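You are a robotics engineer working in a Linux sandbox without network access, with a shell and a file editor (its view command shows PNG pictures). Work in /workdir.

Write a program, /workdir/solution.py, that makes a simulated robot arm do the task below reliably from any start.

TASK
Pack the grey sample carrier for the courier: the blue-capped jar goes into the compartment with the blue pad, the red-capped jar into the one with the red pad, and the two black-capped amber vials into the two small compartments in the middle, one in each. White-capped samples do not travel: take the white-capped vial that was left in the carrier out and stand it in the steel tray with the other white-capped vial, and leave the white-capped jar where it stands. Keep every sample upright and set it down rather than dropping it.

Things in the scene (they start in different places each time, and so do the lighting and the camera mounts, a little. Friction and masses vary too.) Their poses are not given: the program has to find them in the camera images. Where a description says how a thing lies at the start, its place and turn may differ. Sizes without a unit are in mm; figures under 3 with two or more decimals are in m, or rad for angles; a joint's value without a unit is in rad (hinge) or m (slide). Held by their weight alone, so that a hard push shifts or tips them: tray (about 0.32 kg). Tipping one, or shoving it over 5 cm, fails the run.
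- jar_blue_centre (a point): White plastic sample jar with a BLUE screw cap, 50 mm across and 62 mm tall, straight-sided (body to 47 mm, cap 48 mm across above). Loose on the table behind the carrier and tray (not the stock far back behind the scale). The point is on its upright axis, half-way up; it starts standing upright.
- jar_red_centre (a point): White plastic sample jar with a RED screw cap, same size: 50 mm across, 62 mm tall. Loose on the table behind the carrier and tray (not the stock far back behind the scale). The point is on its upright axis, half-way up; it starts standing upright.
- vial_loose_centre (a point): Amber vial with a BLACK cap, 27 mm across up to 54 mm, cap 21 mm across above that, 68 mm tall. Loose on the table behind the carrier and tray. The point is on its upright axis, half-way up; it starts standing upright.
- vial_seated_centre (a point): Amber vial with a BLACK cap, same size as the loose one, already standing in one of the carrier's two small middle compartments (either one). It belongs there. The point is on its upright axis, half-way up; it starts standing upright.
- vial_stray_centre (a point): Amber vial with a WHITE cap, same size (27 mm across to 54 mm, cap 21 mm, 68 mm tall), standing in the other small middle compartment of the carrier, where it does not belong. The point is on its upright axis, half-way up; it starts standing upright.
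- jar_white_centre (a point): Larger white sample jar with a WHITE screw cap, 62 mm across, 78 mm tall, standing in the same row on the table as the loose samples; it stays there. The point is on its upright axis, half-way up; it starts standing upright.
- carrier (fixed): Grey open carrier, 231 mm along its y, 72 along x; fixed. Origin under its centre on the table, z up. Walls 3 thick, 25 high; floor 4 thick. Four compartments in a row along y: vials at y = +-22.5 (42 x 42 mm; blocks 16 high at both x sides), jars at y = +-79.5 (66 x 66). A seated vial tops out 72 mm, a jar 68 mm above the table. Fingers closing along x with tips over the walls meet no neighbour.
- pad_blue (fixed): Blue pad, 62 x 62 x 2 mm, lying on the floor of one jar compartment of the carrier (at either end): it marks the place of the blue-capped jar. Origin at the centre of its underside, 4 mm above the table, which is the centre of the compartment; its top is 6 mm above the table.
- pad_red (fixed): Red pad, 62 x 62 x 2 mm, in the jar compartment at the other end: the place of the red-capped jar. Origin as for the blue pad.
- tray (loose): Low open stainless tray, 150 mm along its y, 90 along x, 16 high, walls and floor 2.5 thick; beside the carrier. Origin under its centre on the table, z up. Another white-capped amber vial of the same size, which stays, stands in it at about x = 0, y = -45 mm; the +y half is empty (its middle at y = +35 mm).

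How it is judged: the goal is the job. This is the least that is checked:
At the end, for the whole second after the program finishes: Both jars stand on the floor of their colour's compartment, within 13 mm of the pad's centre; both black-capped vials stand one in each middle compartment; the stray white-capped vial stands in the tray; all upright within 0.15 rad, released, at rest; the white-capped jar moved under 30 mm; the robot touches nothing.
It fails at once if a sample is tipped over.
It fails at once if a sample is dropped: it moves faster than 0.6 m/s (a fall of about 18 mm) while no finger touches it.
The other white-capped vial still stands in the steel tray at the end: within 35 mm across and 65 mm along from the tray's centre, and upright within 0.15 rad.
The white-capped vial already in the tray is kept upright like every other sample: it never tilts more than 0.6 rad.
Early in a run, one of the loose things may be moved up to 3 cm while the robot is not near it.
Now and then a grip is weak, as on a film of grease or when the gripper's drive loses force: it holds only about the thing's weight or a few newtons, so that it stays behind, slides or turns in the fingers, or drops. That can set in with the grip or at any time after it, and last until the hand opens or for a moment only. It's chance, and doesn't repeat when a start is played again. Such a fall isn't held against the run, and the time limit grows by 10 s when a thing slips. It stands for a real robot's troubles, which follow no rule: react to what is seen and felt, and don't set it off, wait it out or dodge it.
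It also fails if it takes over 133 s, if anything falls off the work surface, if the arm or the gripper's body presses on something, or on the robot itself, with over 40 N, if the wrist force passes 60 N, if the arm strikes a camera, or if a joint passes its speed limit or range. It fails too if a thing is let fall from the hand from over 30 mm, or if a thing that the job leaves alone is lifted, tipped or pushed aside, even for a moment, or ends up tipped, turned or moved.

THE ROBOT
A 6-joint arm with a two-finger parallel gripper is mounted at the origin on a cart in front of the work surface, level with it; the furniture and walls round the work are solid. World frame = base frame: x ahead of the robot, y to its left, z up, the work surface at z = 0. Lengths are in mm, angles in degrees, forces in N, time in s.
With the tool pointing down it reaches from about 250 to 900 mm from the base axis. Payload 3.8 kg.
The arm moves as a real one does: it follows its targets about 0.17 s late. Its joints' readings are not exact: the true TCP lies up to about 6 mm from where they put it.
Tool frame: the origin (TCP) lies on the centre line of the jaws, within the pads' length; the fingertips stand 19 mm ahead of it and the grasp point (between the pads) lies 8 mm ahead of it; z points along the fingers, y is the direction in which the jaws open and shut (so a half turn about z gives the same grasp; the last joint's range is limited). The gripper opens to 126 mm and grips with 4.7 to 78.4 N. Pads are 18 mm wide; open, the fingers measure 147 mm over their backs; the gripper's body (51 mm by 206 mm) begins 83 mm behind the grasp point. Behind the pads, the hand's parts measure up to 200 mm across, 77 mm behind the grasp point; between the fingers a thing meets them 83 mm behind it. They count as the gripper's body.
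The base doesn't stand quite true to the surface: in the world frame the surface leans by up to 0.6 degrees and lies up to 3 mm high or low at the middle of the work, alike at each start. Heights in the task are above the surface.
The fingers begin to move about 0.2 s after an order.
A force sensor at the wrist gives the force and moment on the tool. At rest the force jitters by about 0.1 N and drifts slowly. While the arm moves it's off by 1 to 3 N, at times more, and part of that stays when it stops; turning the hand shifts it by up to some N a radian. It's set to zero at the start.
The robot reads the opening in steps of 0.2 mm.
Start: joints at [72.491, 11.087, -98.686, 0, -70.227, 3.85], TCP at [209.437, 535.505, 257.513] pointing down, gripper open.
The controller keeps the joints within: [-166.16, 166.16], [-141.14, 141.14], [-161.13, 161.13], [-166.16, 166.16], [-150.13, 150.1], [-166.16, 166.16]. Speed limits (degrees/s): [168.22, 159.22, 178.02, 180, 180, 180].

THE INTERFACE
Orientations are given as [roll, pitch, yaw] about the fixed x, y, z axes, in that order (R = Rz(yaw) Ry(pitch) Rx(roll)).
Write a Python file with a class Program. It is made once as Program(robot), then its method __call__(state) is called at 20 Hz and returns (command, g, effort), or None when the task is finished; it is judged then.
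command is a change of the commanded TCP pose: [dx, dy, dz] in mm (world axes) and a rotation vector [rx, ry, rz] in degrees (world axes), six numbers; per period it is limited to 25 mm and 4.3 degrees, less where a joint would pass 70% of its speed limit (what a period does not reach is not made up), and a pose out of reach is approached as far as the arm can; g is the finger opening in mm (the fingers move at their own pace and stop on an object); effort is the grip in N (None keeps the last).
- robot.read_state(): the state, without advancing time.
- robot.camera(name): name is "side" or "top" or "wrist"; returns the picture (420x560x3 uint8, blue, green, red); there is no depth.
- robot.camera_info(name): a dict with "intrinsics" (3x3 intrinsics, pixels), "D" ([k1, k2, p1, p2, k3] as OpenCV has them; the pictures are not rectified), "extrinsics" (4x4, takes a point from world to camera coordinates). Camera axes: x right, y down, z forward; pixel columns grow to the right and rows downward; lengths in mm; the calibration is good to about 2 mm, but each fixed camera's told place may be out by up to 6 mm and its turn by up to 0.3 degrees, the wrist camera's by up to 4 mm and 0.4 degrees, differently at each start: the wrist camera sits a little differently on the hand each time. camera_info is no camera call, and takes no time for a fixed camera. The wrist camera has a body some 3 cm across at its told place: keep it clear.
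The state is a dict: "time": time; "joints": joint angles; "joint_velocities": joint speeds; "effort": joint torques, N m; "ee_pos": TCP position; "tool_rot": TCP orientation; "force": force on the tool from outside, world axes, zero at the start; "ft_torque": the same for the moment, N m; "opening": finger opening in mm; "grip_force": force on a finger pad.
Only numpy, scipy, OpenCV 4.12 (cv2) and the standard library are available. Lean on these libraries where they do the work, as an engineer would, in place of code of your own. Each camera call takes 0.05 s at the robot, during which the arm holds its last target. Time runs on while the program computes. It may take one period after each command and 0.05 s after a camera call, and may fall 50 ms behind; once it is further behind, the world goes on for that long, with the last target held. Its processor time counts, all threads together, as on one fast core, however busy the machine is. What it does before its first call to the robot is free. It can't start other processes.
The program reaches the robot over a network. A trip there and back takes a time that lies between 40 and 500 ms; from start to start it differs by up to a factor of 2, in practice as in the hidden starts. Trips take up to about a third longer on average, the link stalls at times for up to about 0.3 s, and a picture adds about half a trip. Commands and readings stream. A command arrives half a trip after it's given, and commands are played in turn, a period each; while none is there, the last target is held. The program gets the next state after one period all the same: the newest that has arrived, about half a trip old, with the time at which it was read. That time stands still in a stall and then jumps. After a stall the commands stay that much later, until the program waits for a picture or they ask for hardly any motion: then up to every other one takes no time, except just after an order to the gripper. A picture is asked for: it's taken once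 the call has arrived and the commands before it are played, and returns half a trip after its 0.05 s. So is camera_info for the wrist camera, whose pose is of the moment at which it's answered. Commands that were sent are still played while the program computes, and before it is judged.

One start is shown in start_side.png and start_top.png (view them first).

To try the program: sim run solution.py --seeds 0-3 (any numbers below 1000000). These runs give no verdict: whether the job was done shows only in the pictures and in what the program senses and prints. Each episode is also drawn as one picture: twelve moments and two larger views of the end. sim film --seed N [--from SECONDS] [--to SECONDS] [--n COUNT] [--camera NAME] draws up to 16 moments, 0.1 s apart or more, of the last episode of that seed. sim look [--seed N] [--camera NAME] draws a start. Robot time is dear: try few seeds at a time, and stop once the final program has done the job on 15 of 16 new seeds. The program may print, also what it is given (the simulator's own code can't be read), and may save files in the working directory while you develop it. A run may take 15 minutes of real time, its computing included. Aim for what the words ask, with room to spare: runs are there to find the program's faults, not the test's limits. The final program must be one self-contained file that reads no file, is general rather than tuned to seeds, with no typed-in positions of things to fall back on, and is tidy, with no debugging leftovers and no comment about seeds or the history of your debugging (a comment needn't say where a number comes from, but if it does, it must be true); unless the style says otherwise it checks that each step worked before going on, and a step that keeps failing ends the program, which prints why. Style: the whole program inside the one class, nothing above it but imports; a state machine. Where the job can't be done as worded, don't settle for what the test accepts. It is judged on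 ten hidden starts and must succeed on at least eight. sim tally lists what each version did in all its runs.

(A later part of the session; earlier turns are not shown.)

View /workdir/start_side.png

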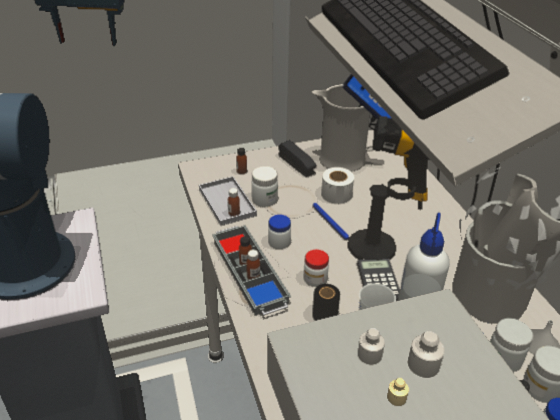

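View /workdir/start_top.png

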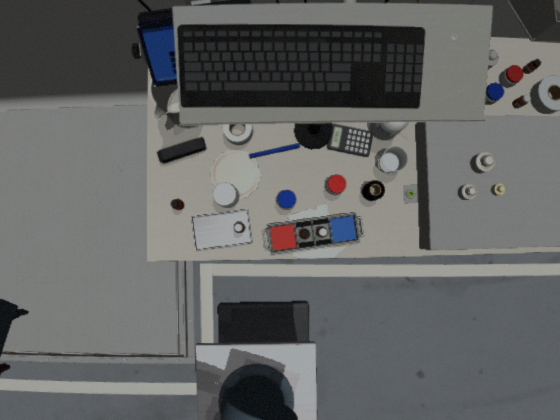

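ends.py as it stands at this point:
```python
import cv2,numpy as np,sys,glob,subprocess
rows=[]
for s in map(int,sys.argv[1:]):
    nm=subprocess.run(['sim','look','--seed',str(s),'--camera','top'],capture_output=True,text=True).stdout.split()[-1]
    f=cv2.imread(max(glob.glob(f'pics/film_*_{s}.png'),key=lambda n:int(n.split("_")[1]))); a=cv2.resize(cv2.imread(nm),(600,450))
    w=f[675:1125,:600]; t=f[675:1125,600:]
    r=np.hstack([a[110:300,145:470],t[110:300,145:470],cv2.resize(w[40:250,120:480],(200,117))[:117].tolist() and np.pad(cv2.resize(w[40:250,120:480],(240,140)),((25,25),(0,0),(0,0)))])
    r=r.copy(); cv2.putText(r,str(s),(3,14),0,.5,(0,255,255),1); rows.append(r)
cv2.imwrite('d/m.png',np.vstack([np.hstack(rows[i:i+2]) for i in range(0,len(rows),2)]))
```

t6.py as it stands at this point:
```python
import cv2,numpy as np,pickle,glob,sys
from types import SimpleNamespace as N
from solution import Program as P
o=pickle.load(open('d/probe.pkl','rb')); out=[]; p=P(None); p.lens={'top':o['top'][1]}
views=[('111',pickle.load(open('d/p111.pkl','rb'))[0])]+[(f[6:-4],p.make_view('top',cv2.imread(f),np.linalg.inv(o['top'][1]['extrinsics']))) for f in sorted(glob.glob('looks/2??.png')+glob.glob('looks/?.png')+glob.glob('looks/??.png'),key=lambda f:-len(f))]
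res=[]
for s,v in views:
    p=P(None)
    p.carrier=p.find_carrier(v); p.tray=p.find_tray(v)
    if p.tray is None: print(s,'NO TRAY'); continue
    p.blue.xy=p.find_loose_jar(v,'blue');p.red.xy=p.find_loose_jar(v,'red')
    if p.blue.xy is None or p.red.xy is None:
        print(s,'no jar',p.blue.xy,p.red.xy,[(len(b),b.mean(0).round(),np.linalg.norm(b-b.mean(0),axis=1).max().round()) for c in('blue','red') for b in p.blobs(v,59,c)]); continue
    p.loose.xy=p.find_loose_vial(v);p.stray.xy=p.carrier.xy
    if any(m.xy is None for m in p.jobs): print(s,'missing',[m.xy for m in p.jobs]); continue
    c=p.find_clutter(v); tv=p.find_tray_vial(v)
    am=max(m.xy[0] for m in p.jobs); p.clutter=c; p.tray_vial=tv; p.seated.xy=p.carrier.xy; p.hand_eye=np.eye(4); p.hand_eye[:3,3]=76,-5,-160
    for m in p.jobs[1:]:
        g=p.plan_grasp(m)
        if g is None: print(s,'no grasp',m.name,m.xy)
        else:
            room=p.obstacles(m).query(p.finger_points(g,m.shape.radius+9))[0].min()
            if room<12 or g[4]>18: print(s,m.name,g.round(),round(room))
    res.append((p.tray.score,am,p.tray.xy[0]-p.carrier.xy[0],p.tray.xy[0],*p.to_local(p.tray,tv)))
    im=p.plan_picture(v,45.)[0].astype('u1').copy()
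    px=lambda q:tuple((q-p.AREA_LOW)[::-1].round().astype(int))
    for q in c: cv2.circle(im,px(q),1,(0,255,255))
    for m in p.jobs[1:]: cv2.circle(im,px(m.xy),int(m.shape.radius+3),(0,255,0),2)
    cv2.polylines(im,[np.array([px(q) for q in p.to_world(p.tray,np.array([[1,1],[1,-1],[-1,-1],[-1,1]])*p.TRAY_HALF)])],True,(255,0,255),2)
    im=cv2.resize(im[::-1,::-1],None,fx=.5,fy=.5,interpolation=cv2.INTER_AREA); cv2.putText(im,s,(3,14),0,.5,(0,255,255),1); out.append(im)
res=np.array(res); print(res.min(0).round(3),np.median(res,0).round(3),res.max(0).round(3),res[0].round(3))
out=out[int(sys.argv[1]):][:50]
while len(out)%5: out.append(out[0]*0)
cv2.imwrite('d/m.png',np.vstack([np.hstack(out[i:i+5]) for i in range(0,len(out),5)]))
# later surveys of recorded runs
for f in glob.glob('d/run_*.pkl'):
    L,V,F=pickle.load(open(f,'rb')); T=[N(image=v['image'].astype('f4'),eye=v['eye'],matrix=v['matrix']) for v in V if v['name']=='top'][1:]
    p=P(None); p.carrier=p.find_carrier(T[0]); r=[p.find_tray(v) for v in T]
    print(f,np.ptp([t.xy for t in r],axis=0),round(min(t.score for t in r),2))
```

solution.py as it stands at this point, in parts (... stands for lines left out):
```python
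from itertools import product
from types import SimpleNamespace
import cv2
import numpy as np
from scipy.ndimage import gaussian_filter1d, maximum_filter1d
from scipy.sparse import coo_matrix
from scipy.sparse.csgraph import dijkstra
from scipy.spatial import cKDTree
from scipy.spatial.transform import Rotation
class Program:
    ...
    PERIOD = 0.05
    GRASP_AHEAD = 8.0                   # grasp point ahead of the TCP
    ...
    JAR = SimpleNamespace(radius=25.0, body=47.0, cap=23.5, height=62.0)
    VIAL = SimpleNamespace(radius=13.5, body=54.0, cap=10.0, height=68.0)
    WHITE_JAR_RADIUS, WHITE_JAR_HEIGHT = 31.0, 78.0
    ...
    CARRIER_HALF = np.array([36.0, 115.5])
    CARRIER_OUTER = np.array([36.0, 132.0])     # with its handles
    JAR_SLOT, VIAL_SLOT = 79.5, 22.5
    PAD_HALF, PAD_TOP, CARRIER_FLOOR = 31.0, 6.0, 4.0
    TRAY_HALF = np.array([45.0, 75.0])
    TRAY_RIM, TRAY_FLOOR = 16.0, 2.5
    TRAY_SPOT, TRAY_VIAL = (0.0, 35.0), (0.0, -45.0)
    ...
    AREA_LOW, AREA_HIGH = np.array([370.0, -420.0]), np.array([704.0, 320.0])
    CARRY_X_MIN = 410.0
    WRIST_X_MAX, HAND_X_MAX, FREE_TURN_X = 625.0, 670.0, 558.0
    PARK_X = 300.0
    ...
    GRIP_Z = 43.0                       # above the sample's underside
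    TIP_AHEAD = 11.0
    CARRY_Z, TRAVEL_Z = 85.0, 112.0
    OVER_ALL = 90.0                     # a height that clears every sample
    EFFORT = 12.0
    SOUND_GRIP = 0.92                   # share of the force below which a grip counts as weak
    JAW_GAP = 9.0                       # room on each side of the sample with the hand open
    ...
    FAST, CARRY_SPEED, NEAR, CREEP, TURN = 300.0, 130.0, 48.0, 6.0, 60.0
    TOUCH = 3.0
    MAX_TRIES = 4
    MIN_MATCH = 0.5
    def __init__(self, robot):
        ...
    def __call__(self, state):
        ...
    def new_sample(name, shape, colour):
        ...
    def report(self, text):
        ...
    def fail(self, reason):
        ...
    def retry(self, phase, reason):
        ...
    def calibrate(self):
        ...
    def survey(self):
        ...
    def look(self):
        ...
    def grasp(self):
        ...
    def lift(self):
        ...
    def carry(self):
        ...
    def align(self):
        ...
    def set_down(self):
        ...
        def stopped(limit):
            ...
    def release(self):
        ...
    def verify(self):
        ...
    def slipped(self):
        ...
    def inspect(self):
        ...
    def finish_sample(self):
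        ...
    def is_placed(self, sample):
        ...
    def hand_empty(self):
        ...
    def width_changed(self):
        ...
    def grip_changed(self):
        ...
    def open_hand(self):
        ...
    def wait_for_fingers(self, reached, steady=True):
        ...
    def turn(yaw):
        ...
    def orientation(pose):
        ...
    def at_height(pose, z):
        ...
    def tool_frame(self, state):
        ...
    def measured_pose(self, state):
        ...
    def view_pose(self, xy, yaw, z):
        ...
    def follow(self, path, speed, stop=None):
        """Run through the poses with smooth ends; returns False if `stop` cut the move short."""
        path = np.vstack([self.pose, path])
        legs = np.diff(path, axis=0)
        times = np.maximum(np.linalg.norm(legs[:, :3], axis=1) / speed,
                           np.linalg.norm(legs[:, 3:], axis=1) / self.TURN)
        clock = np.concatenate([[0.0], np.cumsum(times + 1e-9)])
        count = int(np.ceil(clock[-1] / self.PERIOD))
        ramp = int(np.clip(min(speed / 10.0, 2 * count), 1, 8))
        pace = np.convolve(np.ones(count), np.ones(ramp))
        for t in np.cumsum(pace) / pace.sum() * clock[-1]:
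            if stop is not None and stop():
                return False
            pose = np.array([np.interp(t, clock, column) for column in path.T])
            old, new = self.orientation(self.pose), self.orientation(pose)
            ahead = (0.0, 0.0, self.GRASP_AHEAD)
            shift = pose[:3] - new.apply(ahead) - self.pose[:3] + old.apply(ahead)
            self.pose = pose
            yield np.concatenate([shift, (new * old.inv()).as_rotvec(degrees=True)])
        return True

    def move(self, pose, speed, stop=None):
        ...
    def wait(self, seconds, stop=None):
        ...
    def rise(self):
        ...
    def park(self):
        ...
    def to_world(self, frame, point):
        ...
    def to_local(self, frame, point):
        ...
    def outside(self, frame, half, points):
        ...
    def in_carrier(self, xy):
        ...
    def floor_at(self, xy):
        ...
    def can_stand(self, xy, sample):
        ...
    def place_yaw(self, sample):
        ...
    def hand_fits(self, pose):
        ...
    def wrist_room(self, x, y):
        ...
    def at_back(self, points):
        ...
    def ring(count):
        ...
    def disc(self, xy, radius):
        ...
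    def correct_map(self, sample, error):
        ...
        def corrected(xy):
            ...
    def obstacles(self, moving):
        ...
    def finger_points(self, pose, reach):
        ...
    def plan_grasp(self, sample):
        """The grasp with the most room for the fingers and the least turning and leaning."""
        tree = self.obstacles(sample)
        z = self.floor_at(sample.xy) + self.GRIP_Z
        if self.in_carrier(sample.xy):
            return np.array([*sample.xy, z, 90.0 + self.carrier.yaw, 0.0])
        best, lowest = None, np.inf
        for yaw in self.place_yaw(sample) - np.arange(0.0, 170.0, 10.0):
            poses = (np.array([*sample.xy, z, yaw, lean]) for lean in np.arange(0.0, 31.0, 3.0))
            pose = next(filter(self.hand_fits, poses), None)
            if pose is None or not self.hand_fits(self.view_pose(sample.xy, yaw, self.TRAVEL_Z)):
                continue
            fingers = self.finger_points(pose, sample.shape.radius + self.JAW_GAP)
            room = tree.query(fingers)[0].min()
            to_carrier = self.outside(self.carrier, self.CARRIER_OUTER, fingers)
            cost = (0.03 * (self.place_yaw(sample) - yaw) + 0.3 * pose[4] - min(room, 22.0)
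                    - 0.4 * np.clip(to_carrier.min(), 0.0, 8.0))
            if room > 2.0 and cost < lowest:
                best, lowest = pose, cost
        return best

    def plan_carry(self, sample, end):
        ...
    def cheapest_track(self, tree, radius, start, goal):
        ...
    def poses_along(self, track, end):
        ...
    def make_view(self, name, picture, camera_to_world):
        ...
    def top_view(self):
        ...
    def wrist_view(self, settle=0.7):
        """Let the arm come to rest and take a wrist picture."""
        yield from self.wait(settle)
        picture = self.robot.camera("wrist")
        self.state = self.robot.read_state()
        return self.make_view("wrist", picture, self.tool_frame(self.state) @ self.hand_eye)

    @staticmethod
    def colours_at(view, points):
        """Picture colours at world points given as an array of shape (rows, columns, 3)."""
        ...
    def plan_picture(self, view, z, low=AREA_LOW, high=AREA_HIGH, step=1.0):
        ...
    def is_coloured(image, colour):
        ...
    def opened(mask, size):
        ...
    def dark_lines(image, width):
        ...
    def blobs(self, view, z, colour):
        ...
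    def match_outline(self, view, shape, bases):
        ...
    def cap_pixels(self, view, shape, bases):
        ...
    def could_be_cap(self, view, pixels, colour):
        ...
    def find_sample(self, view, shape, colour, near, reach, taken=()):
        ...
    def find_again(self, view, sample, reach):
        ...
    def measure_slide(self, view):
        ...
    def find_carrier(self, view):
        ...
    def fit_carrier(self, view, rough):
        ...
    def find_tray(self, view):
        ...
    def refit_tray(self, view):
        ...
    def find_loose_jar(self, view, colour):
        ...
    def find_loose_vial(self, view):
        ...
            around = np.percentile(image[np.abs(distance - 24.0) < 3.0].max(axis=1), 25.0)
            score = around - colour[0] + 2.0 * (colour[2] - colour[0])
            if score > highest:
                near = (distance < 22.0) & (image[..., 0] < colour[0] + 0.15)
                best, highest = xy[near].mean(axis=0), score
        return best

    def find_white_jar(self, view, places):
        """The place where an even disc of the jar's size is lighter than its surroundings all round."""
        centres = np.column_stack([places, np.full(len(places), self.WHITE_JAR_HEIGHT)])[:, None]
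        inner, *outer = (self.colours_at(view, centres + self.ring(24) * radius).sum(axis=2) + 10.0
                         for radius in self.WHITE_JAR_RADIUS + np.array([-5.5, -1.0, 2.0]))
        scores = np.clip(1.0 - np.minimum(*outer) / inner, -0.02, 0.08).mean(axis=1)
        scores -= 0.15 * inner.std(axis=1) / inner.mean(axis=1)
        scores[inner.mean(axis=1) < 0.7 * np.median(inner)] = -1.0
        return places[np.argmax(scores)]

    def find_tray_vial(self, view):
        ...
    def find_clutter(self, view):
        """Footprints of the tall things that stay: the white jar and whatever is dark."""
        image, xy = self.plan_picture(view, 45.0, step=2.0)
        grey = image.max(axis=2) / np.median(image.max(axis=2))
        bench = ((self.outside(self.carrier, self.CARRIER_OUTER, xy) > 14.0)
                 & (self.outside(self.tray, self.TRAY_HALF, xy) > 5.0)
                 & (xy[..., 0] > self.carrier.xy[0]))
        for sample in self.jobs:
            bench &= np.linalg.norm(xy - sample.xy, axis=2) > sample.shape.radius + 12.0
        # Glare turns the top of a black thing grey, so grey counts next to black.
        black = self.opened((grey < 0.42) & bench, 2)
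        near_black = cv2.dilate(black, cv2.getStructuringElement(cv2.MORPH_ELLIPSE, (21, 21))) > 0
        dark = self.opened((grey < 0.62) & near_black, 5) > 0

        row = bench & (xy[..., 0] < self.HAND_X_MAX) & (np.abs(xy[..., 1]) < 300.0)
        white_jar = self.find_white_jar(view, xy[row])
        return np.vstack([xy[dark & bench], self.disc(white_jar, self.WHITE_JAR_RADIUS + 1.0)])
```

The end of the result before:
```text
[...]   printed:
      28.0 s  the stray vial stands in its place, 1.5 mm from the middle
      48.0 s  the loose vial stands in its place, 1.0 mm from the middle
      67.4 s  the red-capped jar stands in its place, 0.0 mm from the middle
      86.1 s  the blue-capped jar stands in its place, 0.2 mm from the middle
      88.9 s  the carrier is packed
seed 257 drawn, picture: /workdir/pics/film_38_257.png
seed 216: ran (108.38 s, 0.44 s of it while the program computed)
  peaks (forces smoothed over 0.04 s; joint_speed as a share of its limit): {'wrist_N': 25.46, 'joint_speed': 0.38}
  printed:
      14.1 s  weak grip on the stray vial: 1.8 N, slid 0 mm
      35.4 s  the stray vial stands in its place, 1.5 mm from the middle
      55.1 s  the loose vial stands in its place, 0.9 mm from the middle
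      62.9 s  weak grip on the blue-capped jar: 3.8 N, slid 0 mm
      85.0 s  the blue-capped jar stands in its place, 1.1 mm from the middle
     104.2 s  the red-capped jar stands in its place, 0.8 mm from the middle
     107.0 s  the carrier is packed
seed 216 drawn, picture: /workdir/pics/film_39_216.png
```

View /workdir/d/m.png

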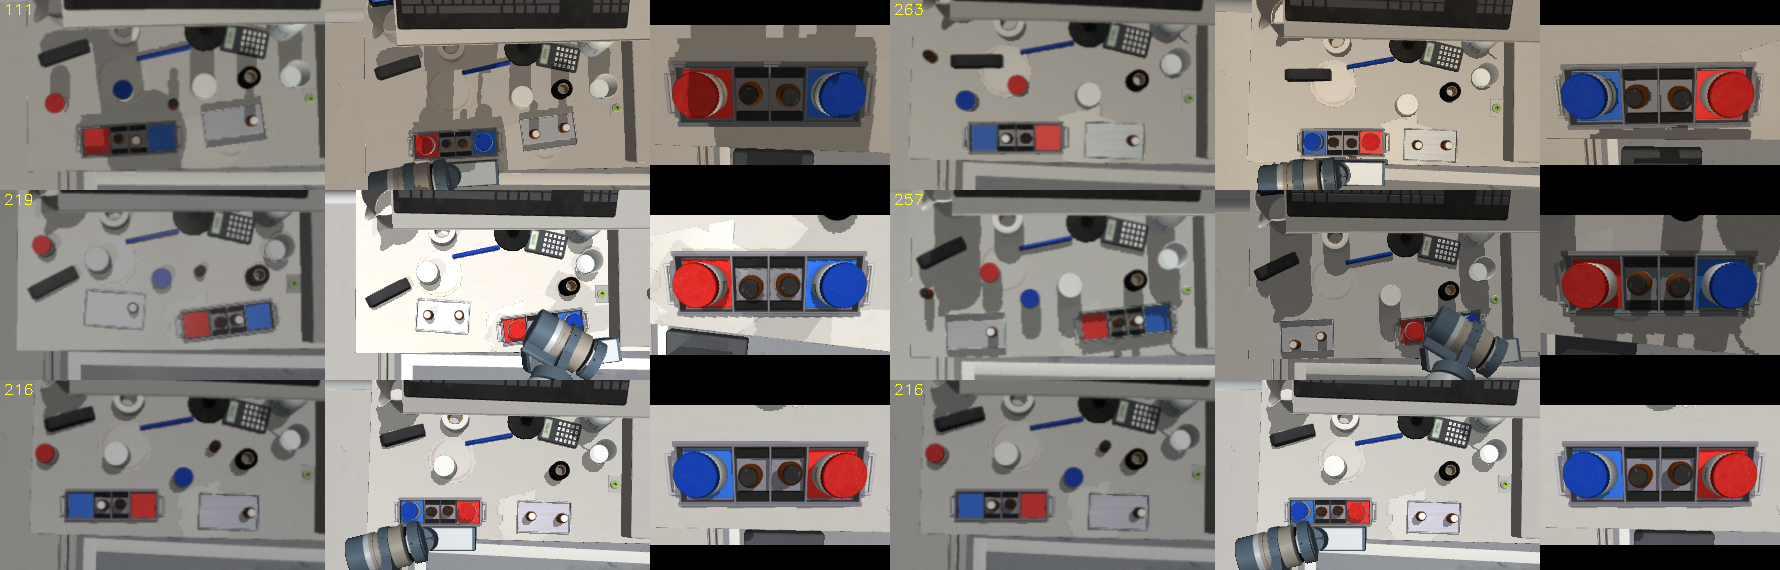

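```bash
cd /workdir; python3 - <<'E'
s=open('solution.py').read()
def R(a,b):
    global s
    assert s.count(a)==1,a
    s=s.replace(a,b)
R('''        times = np.maximum(np.linalg.norm(legs[:, :3], axis=1) / speed,
                           np.linalg.norm(legs[:, 3:], axis=1) / self.TURN)
''','''        # Leaning, or turning while leant, swings the whole wrist and so has to be slower.
        swing = np.hypot(legs[:, 3] * (1.0 + np.abs(path[:, 4]).max() / 30.0), 2.5 * legs[:, 4])
        times = np.maximum(np.linalg.norm(legs[:, :3], axis=1) / speed, swing / self.TURN)
''')
R('''        self.state = self.robot.read_state()
        return self.make_view''','''        self.state = self.robot.read_state()
        measured = self.measured_pose(self.state)
        at_rest = np.abs(self.state["joint_velocities"]).max() < 0.5
        if at_rest and np.linalg.norm(measured[:3] - self.pose[:3]) > 2.5:
            self.pose = measured        # the controller does not make up a step it had to cut
        return self.make_view''')
open('solution.py','w').write(s)
E
sim run solution.py --seeds 263 | head -9; sim run solution.py --seeds 1000-1007 | grep -v drawn; python3 ends.py $(seq 1000 1007)
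```

View /workdir/d/m.png

```text
seed 263: ran (83.58 s, 0.4 s of it while the program computed)
  peaks (forces smoothed over 0.04 s; joint_speed as a share of its limit): {'wrist_N': 23.06, 'joint_speed': 0.52}
  printed:
      24.4 s  the stray vial stands in its place, 0.2 mm from the middle
      45.0 s  the loose vial stands in its place, 1.8 mm from the middle
      62.1 s  the blue-capped jar stands in its place, 0.2 mm from the middle
      79.4 s  the red-capped jar stands in its place, 0.6 mm from the middle
      82.2 s  the carrier is packed
seed 263 drawn, picture: /workdir/pics/film_40_263.png
seed 1000: ran (85.67 s, 0.45 s of it while the program computed)
  peaks (forces smoothed over 0.04 s; joint_speed as a share of its limit): {'wrist_N': 22.73, 'joint_speed': 0.49}
  printed:
      26.1 s  the stray vial stands in its place, 1.3 mm from the middle
      43.1 s  the loose vial stands in its place, 0.7 mm from the middle
      61.3 s  the blue-capped jar stands in its place, 0.4 mm from the middle
      81.3 s  the red-capped jar stands in its place, 0.6 mm from the middle
      84.3 s  the carrier is packed
seed 1001: ran (94.75 s, 0.36 s of it while the program computed)
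  peaks (forces smoothed over 0.04 s; joint_speed as a share of its limit): {'wrist_N': 22.12, 'joint_speed': 0.45}
  printed:
      26.5 s  the stray vial stands in its place, 0.7 mm from the middle
      34.3 s  weak grip on the loose vial: 12.0 N, slid 0 mm
      54.1 s  the loose vial stands in its place, 0.8 mm from the middle
      71.9 s  the blue-capped jar stands in its place, 0.6 mm from the middle
      90.0 s  the red-capped jar stands in its place, 0.9 mm from the middle
      93.4 s  the carrier is packed
seed 1002: ran (89.96 s, 0.38 s of it while the program computed)
  peaks (forces smoothed over 0.04 s; joint_speed as a share of its limit): {'wrist_N': 24.63, 'joint_speed': 0.39}
  printed:
      27.3 s  the stray vial stands in its place, 1.3 mm from the middle
      47.0 s  the loose vial stands in its place, 0.6 mm from the middle
      67.4 s  the blue-capped jar stands in its place, 0.4 mm from the middle
      85.7 s  the red-capped jar stands in its place, 0.9 mm from the middle
      88.6 s  the carrier is packed
seed 1003: ran (91.99 s, 0.45 s of it while the program computed)
  peaks (forces smoothed over 0.04 s; joint_speed as a share of its limit): {'wrist_N': 24.18, 'joint_speed': 0.45}
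  printed:
      24.9 s  the stray vial stands in its place, 1.0 mm from the middle
      44.3 s  the loose vial stands in its place, 0.5 mm from the middle
      61.6 s  the blue-capped jar stands in its place, 1.0 mm from the middle
      70.2 s  the red-capped jar slipped out of the hand
      87.6 s  the red-capped jar stands in its place, 0.7 mm from the middle
      90.6 s  the carrier is packed
seed 1004: ran (80.7 s, 0.53 s of it while the program computed)
  peaks (forces smoothed over 0.04 s; joint_speed as a share of its limit): {'wrist_N': 27.45, 'joint_speed': 0.35}
  printed:
      23.6 s  the stray vial stands in its place, 1.0 mm from the middle
      42.4 s  the loose vial stands in its place, 0.8 mm from the middle
      59.1 s  the red-capped jar stands in its place, 1.0 mm from the middle
      76.6 s  the blue-capped jar stands in its place, 0.6 mm from the middle
      79.4 s  the carrier is packed
seed 1005: ran (81.06 s, 0.33 s of it while the program computed)
  peaks (forces smoothed over 0.04 s; joint_speed as a share of its limit): {'wrist_N': 26.26, 'joint_speed': 0.37}
  printed:
      23.5 s  the stray vial stands in its place, 0.5 mm from the middle
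      42.4 s  the loose vial stands in its place, 0.8 mm from the middle
      59.5 s  the blue-capped jar stands in its place, 0.5 mm from the middle
      76.8 s  the red-capped jar stands in its place, 1.0 mm from the middle
      79.7 s  the carrier is packed
seed 1006: ran (88.18 s, 0.43 s of it while the program computed)
  peaks (forces smoothed over 0.04 s; joint_speed as a share of its limit): {'wrist_N': 25.17, 'joint_speed': 0.45}
  printed:
      27.4 s  the stray vial stands in its place, 1.5 mm from the middle
      46.1 s  the loose vial stands in its place, 0.7 mm from the middle
      63.9 s  the blue-capped jar stands in its place, 0.7 mm from the middle
      84.0 s  the red-capped jar stands in its place, 0.5 mm from the middle
      86.8 s  the carrier is packed
seed 1007: ran (85.69 s, 0.42 s of it while the program computed)
  peaks (forces smoothed over 0.04 s; joint_speed as a share of its limit): {'wrist_N': 24.11, 'joint_speed': 0.38}
  printed:
      26.7 s  the stray vial stands in its place, 1.5 mm from the middle
      46.0 s  the loose vial stands in its place, 0.8 mm from the middle
      63.4 s  the blue-capped jar stands in its place, 0.4 mm from the middle
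      81.5 s  the red-capped jar stands in its place, 0.4 mm from the middle
      84.3 s  the carrier is packed
8 run
```

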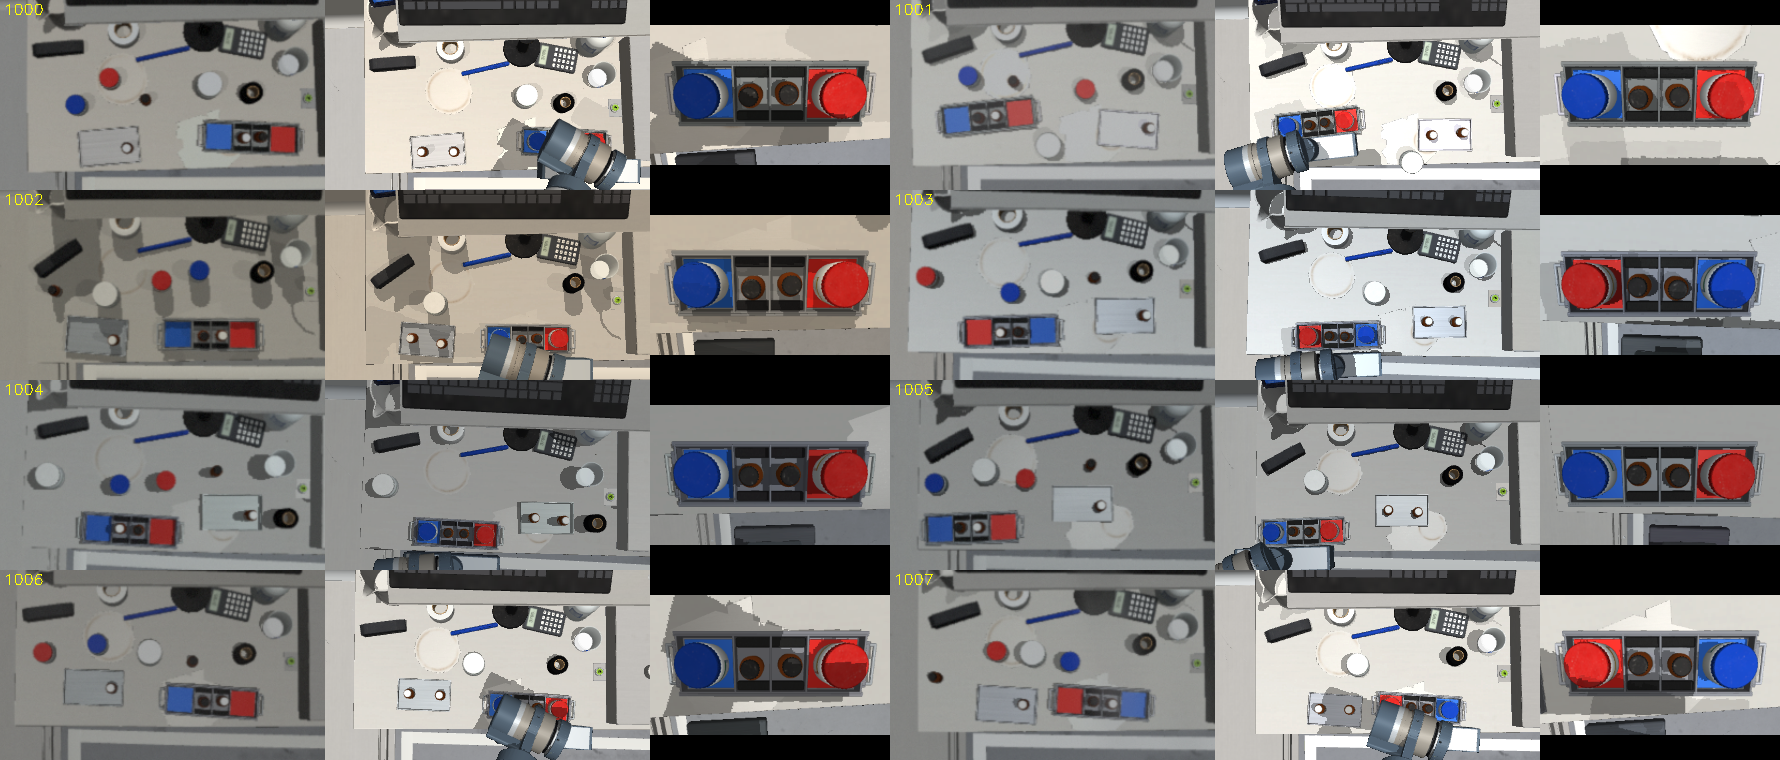

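```bash
cd /workdir; cp solution.py d/prev.py; python3 - <<'E'
s=open('solution.py').read()
def R(a,b):
    global s
    assert s.count(a)==1,a
    s=s.replace(a,b)
R("                 & (xy[..., 0] > self.carrier.xy[0]))","                 & (xy[..., 0] > self.PARK_X + 100.0))     # nearer, the parked hand is in view")
open('solution.py','w').write(s)
E
for s in 1001 1004 $(seq 281 340); do f=$(sim look --seed $s --camera top | awk '{print $NF}'); cp $f looks/n$s.png; done
cat > t8.py <<'E'
import cv2,numpy as np,pickle,glob,sys
sys.path.insert(0,'d')
from types import SimpleNamespace as N
from solution import Program as P
from prev import Program as Q
o=pickle.load(open('d/probe.pkl','rb')); p=P(None); p.lens={'top':o['top'][1]}
views=[(f,p.make_view('top',cv2.imread(f),np.linalg.inv(o['top'][1]['extrinsics']))) for f in glob.glob('looks/*.png')]
for f in glob.glob('d/run_*.pkl'):
    views+=[(f,N(image=v['image'].astype('f4'),eye=v['eye'],matrix=v['matrix'])) for v in pickle.load(open(f,'rb'))[1] if v['name']=='top'][1:3]
for s,v in views:
    r=[]
    for C in (P,Q):
        p=C(None); p.carrier=p.find_carrier(v); p.tray=p.find_tray(v)
        p.blue.xy=p.find_loose_jar(v,'blue');p.red.xy=p.find_loose_jar(v,'red');p.loose.xy=p.find_loose_vial(v);p.stray.xy=p.carrier.xy
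        c=p.find_clutter(v); r.append((c[-45:].mean(0).round(),len(c)))
    if np.abs(r[0][0]-r[1][0]).max()>2 or ('run' in s and abs(r[0][1]-r[1][1])>30): print(s,r)
print(len(views))
E
python3 t8.py; sed -i "s#^views=.*#views=[(f[7:-4],p.make_view('top',cv2.imread(f),np.linalg.inv(o['top'][1]['extrinsics']))) for f in sorted(glob.glob('looks/n*.png'))]#; s/\[:50\]/[:65]/" t6.py; python3 t6.py 0 | grep -v run_
```

View /workdir/d/m.png

```text
looks/n291.png [(array([434., -54.]), 3644), (array([ 584., -232.]), 3644)]
looks/n1001.png [(array([432., -44.]), 3507), (array([574.,  78.]), 3507)]
looks/n338.png [(array([454.,  12.]), 3983), (array([516., -34.]), 3983)]
d/run_4c76.pkl [(array([594., 188.]), 4254), (array([594., 188.]), 4200)]
301 red-capped jar [ 629. -166.   43.    7.   18.] 12
318 loose vial [ 595. -127.   43.   54.   30.] 14
328 blue-capped jar [647. 231.  43.  12.  24.] 29
[ 1.18000e-01  5.42027e+02 -5.28140e+01  4.24000e+02 -2.15630e+01
 -6.57880e+01] [ 3.24000e-01  5.92368e+02  1.28620e+01  4.68000e+02 -2.43300e+00
 -4.51240e+01] [ 4.05000e-01  6.47455e+02  6.40370e+01  4.98000e+02  1.94420e+01
 -2.49070e+01] [ 3.20000e-01  5.95981e+02 -3.17110e+01  4.70000e+02  6.42500e+00
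 -3.65310e+01]
Traceback (most recent call last):
  File "/workdir/t8.py", line 13, in <module>
    p=C(None); p.carrier=p.find_carrier(v); p.tray=p.find_tray(v)
                                                   ~~~~~~~~~~~^^^
  File "/workdir/solution.py", line 835, in find_tray
    offset = np.abs(xy - self.carrier.xy)
                         ^^^^^^^^^^^^^^^
AttributeError: 'NoneType' object has no attribute 'xy'
```

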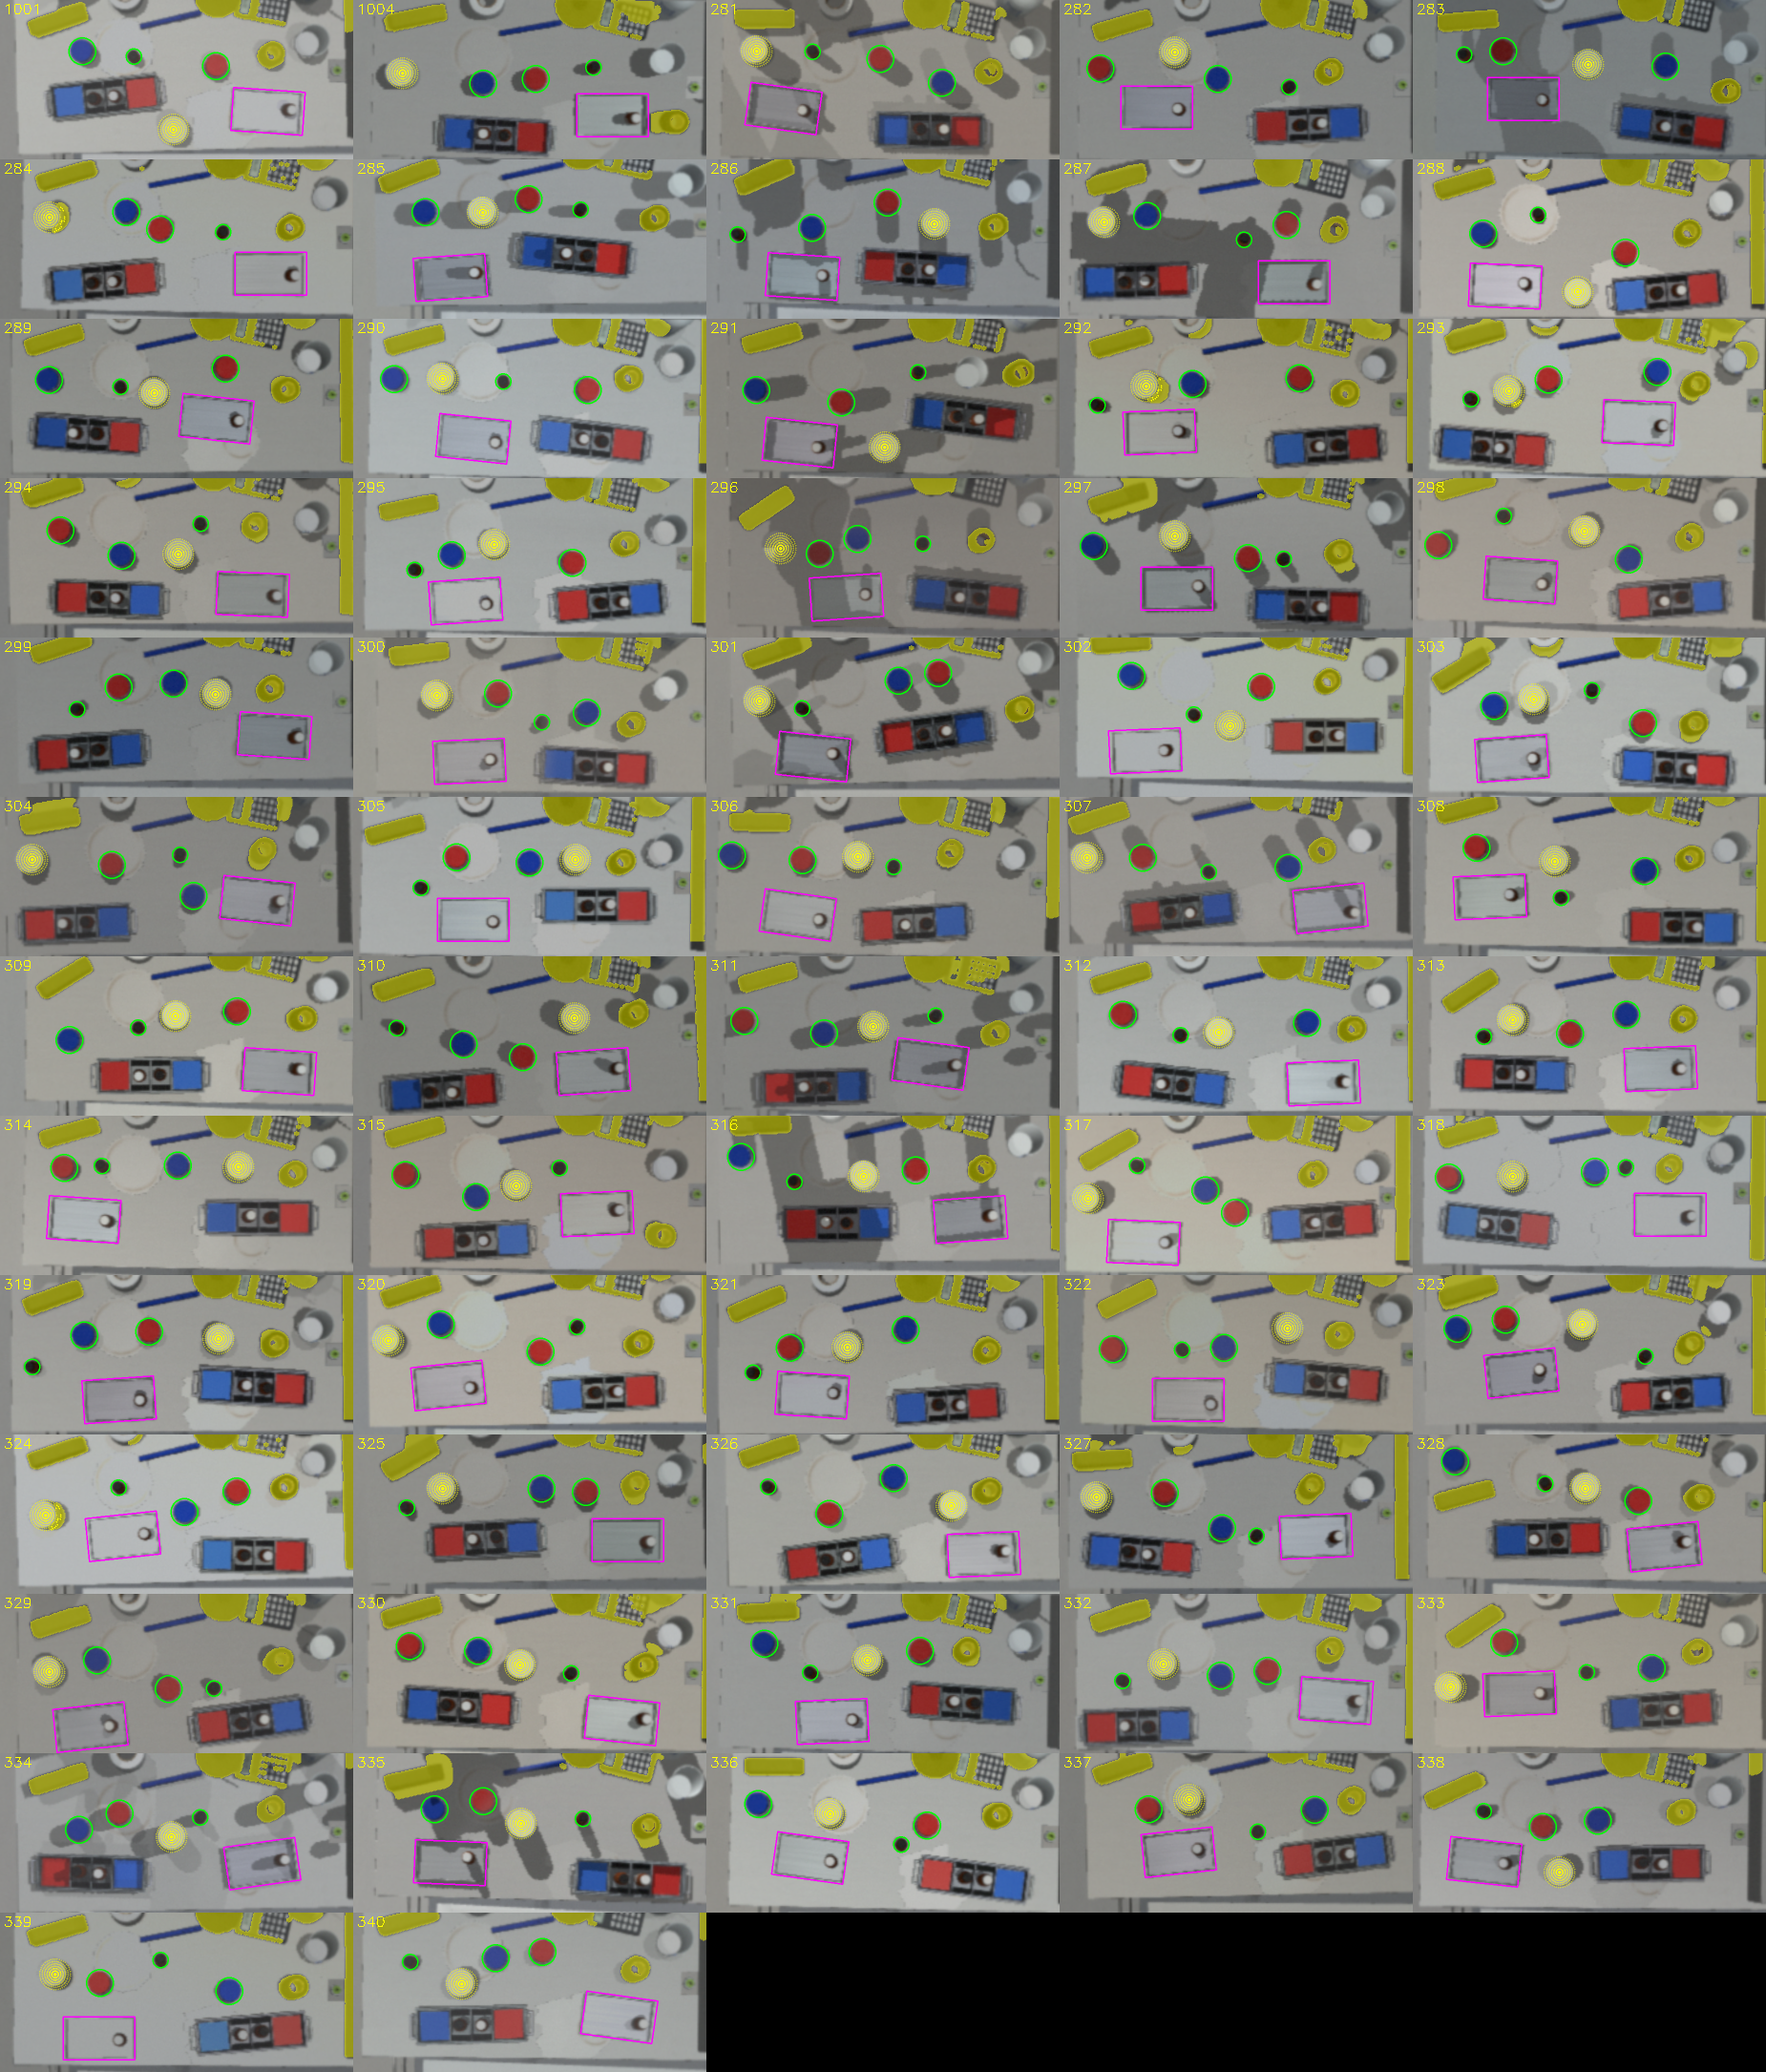

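```bash
cd /workdir; python3 - <<'E'
s=open('solution.py').read()
def R(a,b):
    global s
    assert s.count(a)==1,a
    s=s.replace(a,b)
R("cost = (0.03 * (self.place_yaw(sample) - yaw) + 0.3 * pose[4] - min(room, 22.0)\n                    - 0.4","cost = (0.03 * (self.place_yaw(sample) - yaw) + 0.2 * pose[4] + 0.015 * pose[4] ** 2\n                    - min(room, 22.0) - 0.4")
R('''    def find_white_jar(self, view, places):
        """The place where an even disc of the jar's size is lighter than its surroundings all round."""''','''    def find_white_things(self, view, places):
        """Footprints of the white jar and the like: even discs lighter than all round them."""''')
R('''        return places[np.argmax(scores)]
''','''        best = places[np.argmax(scores)]
        discs = [self.disc(best, self.WHITE_JAR_RADIUS + 1.0)]
        # A white cup may stand about too, and only its bottom shows as such a disc.
        scores[np.linalg.norm(places - best, axis=1) < 55.0] = -1.0
        if scores.max() > 0.045:
            discs.append(self.disc(places[np.argmax(scores)], self.WHITE_JAR_RADIUS + 8.0))
        return np.vstack(discs)
''')
i=s.index("        row = bench & (xy")
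s=s[:i]+'''        row = bench & (xy[..., 0] < self.HAND_X_MAX) & (np.abs(xy[..., 1]) < 320.0)
        return np.vstack([xy[dark & bench], self.find_white_things(view, xy[row])])
'''
R("the white jar and whatever is dark","the white ones and the dark ones")
open('solution.py','w').write(s)
E
sed -i "s#glob.glob('looks/n\*.png')#glob.glob('looks/*.png')#; s/im=cv2.resize(im\[::-1/w=p.find_white_things(v,WP[0]); im=cv2.resize(im[::-1/; s/ out.append(im)/ len(w)>400 and out.append(im)/; s/    c=p.find_clutter(v); tv/    WP=[]; f0=p.find_white_things; p.find_white_things=lambda v,q:(WP.append(q),f0(v,q))[1]; c=p.find_clutter(v); tv/; s/f\[7:-4\]/f[6:-4]/" t6.py; python3 t6.py 0 | grep -v run_
```

View /workdir/d/m.png

```text
219 red-capped jar [647. 235.  43.  17.  24.] 44
223 no grasp red-capped jar [ 594.68845701 -145.61660777]
228 loose vial [ 600. -173.   43.  -34.   12.] 12
240 red-capped jar [630. -94.  43. -10.  18.] 9
243 blue-capped jar [614. 167.  43.  25.  12.] 11
248 no grasp red-capped jar [585.52955224 121.54925373]
259 no grasp loose vial [580.56551724  81.1862069 ]
263 loose vial [647. 244.  43.  10.  21.] 14
263 red-capped jar [575.  29.  43.  70.  24.] 8
275 loose vial [600.  -0.  43. -25.   6.] 11
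n301 red-capped jar [ 629. -166.   43.    7.   18.] 12
n318 loose vial [ 595. -127.   43.  -36.    9.] 8
n328 blue-capped jar [647. 231.  43.  12.  24.] 29
[ 1.02000e-01  5.31113e+02 -5.28140e+01  4.14000e+02 -2.15630e+01
 -6.57880e+01] [ 3.23000e-01  5.91443e+02  8.53300e+00  4.64000e+02 -1.28500e+00
 -4.22170e+01] [ 4.22000e-01  6.47455e+02  7.03720e+01  5.14000e+02  1.96520e+01
 -2.41180e+01] [ 3.49000e-01  6.17113e+02  1.94540e+01  5.02000e+02  6.00000e+00
 -5.10000e+01]
```

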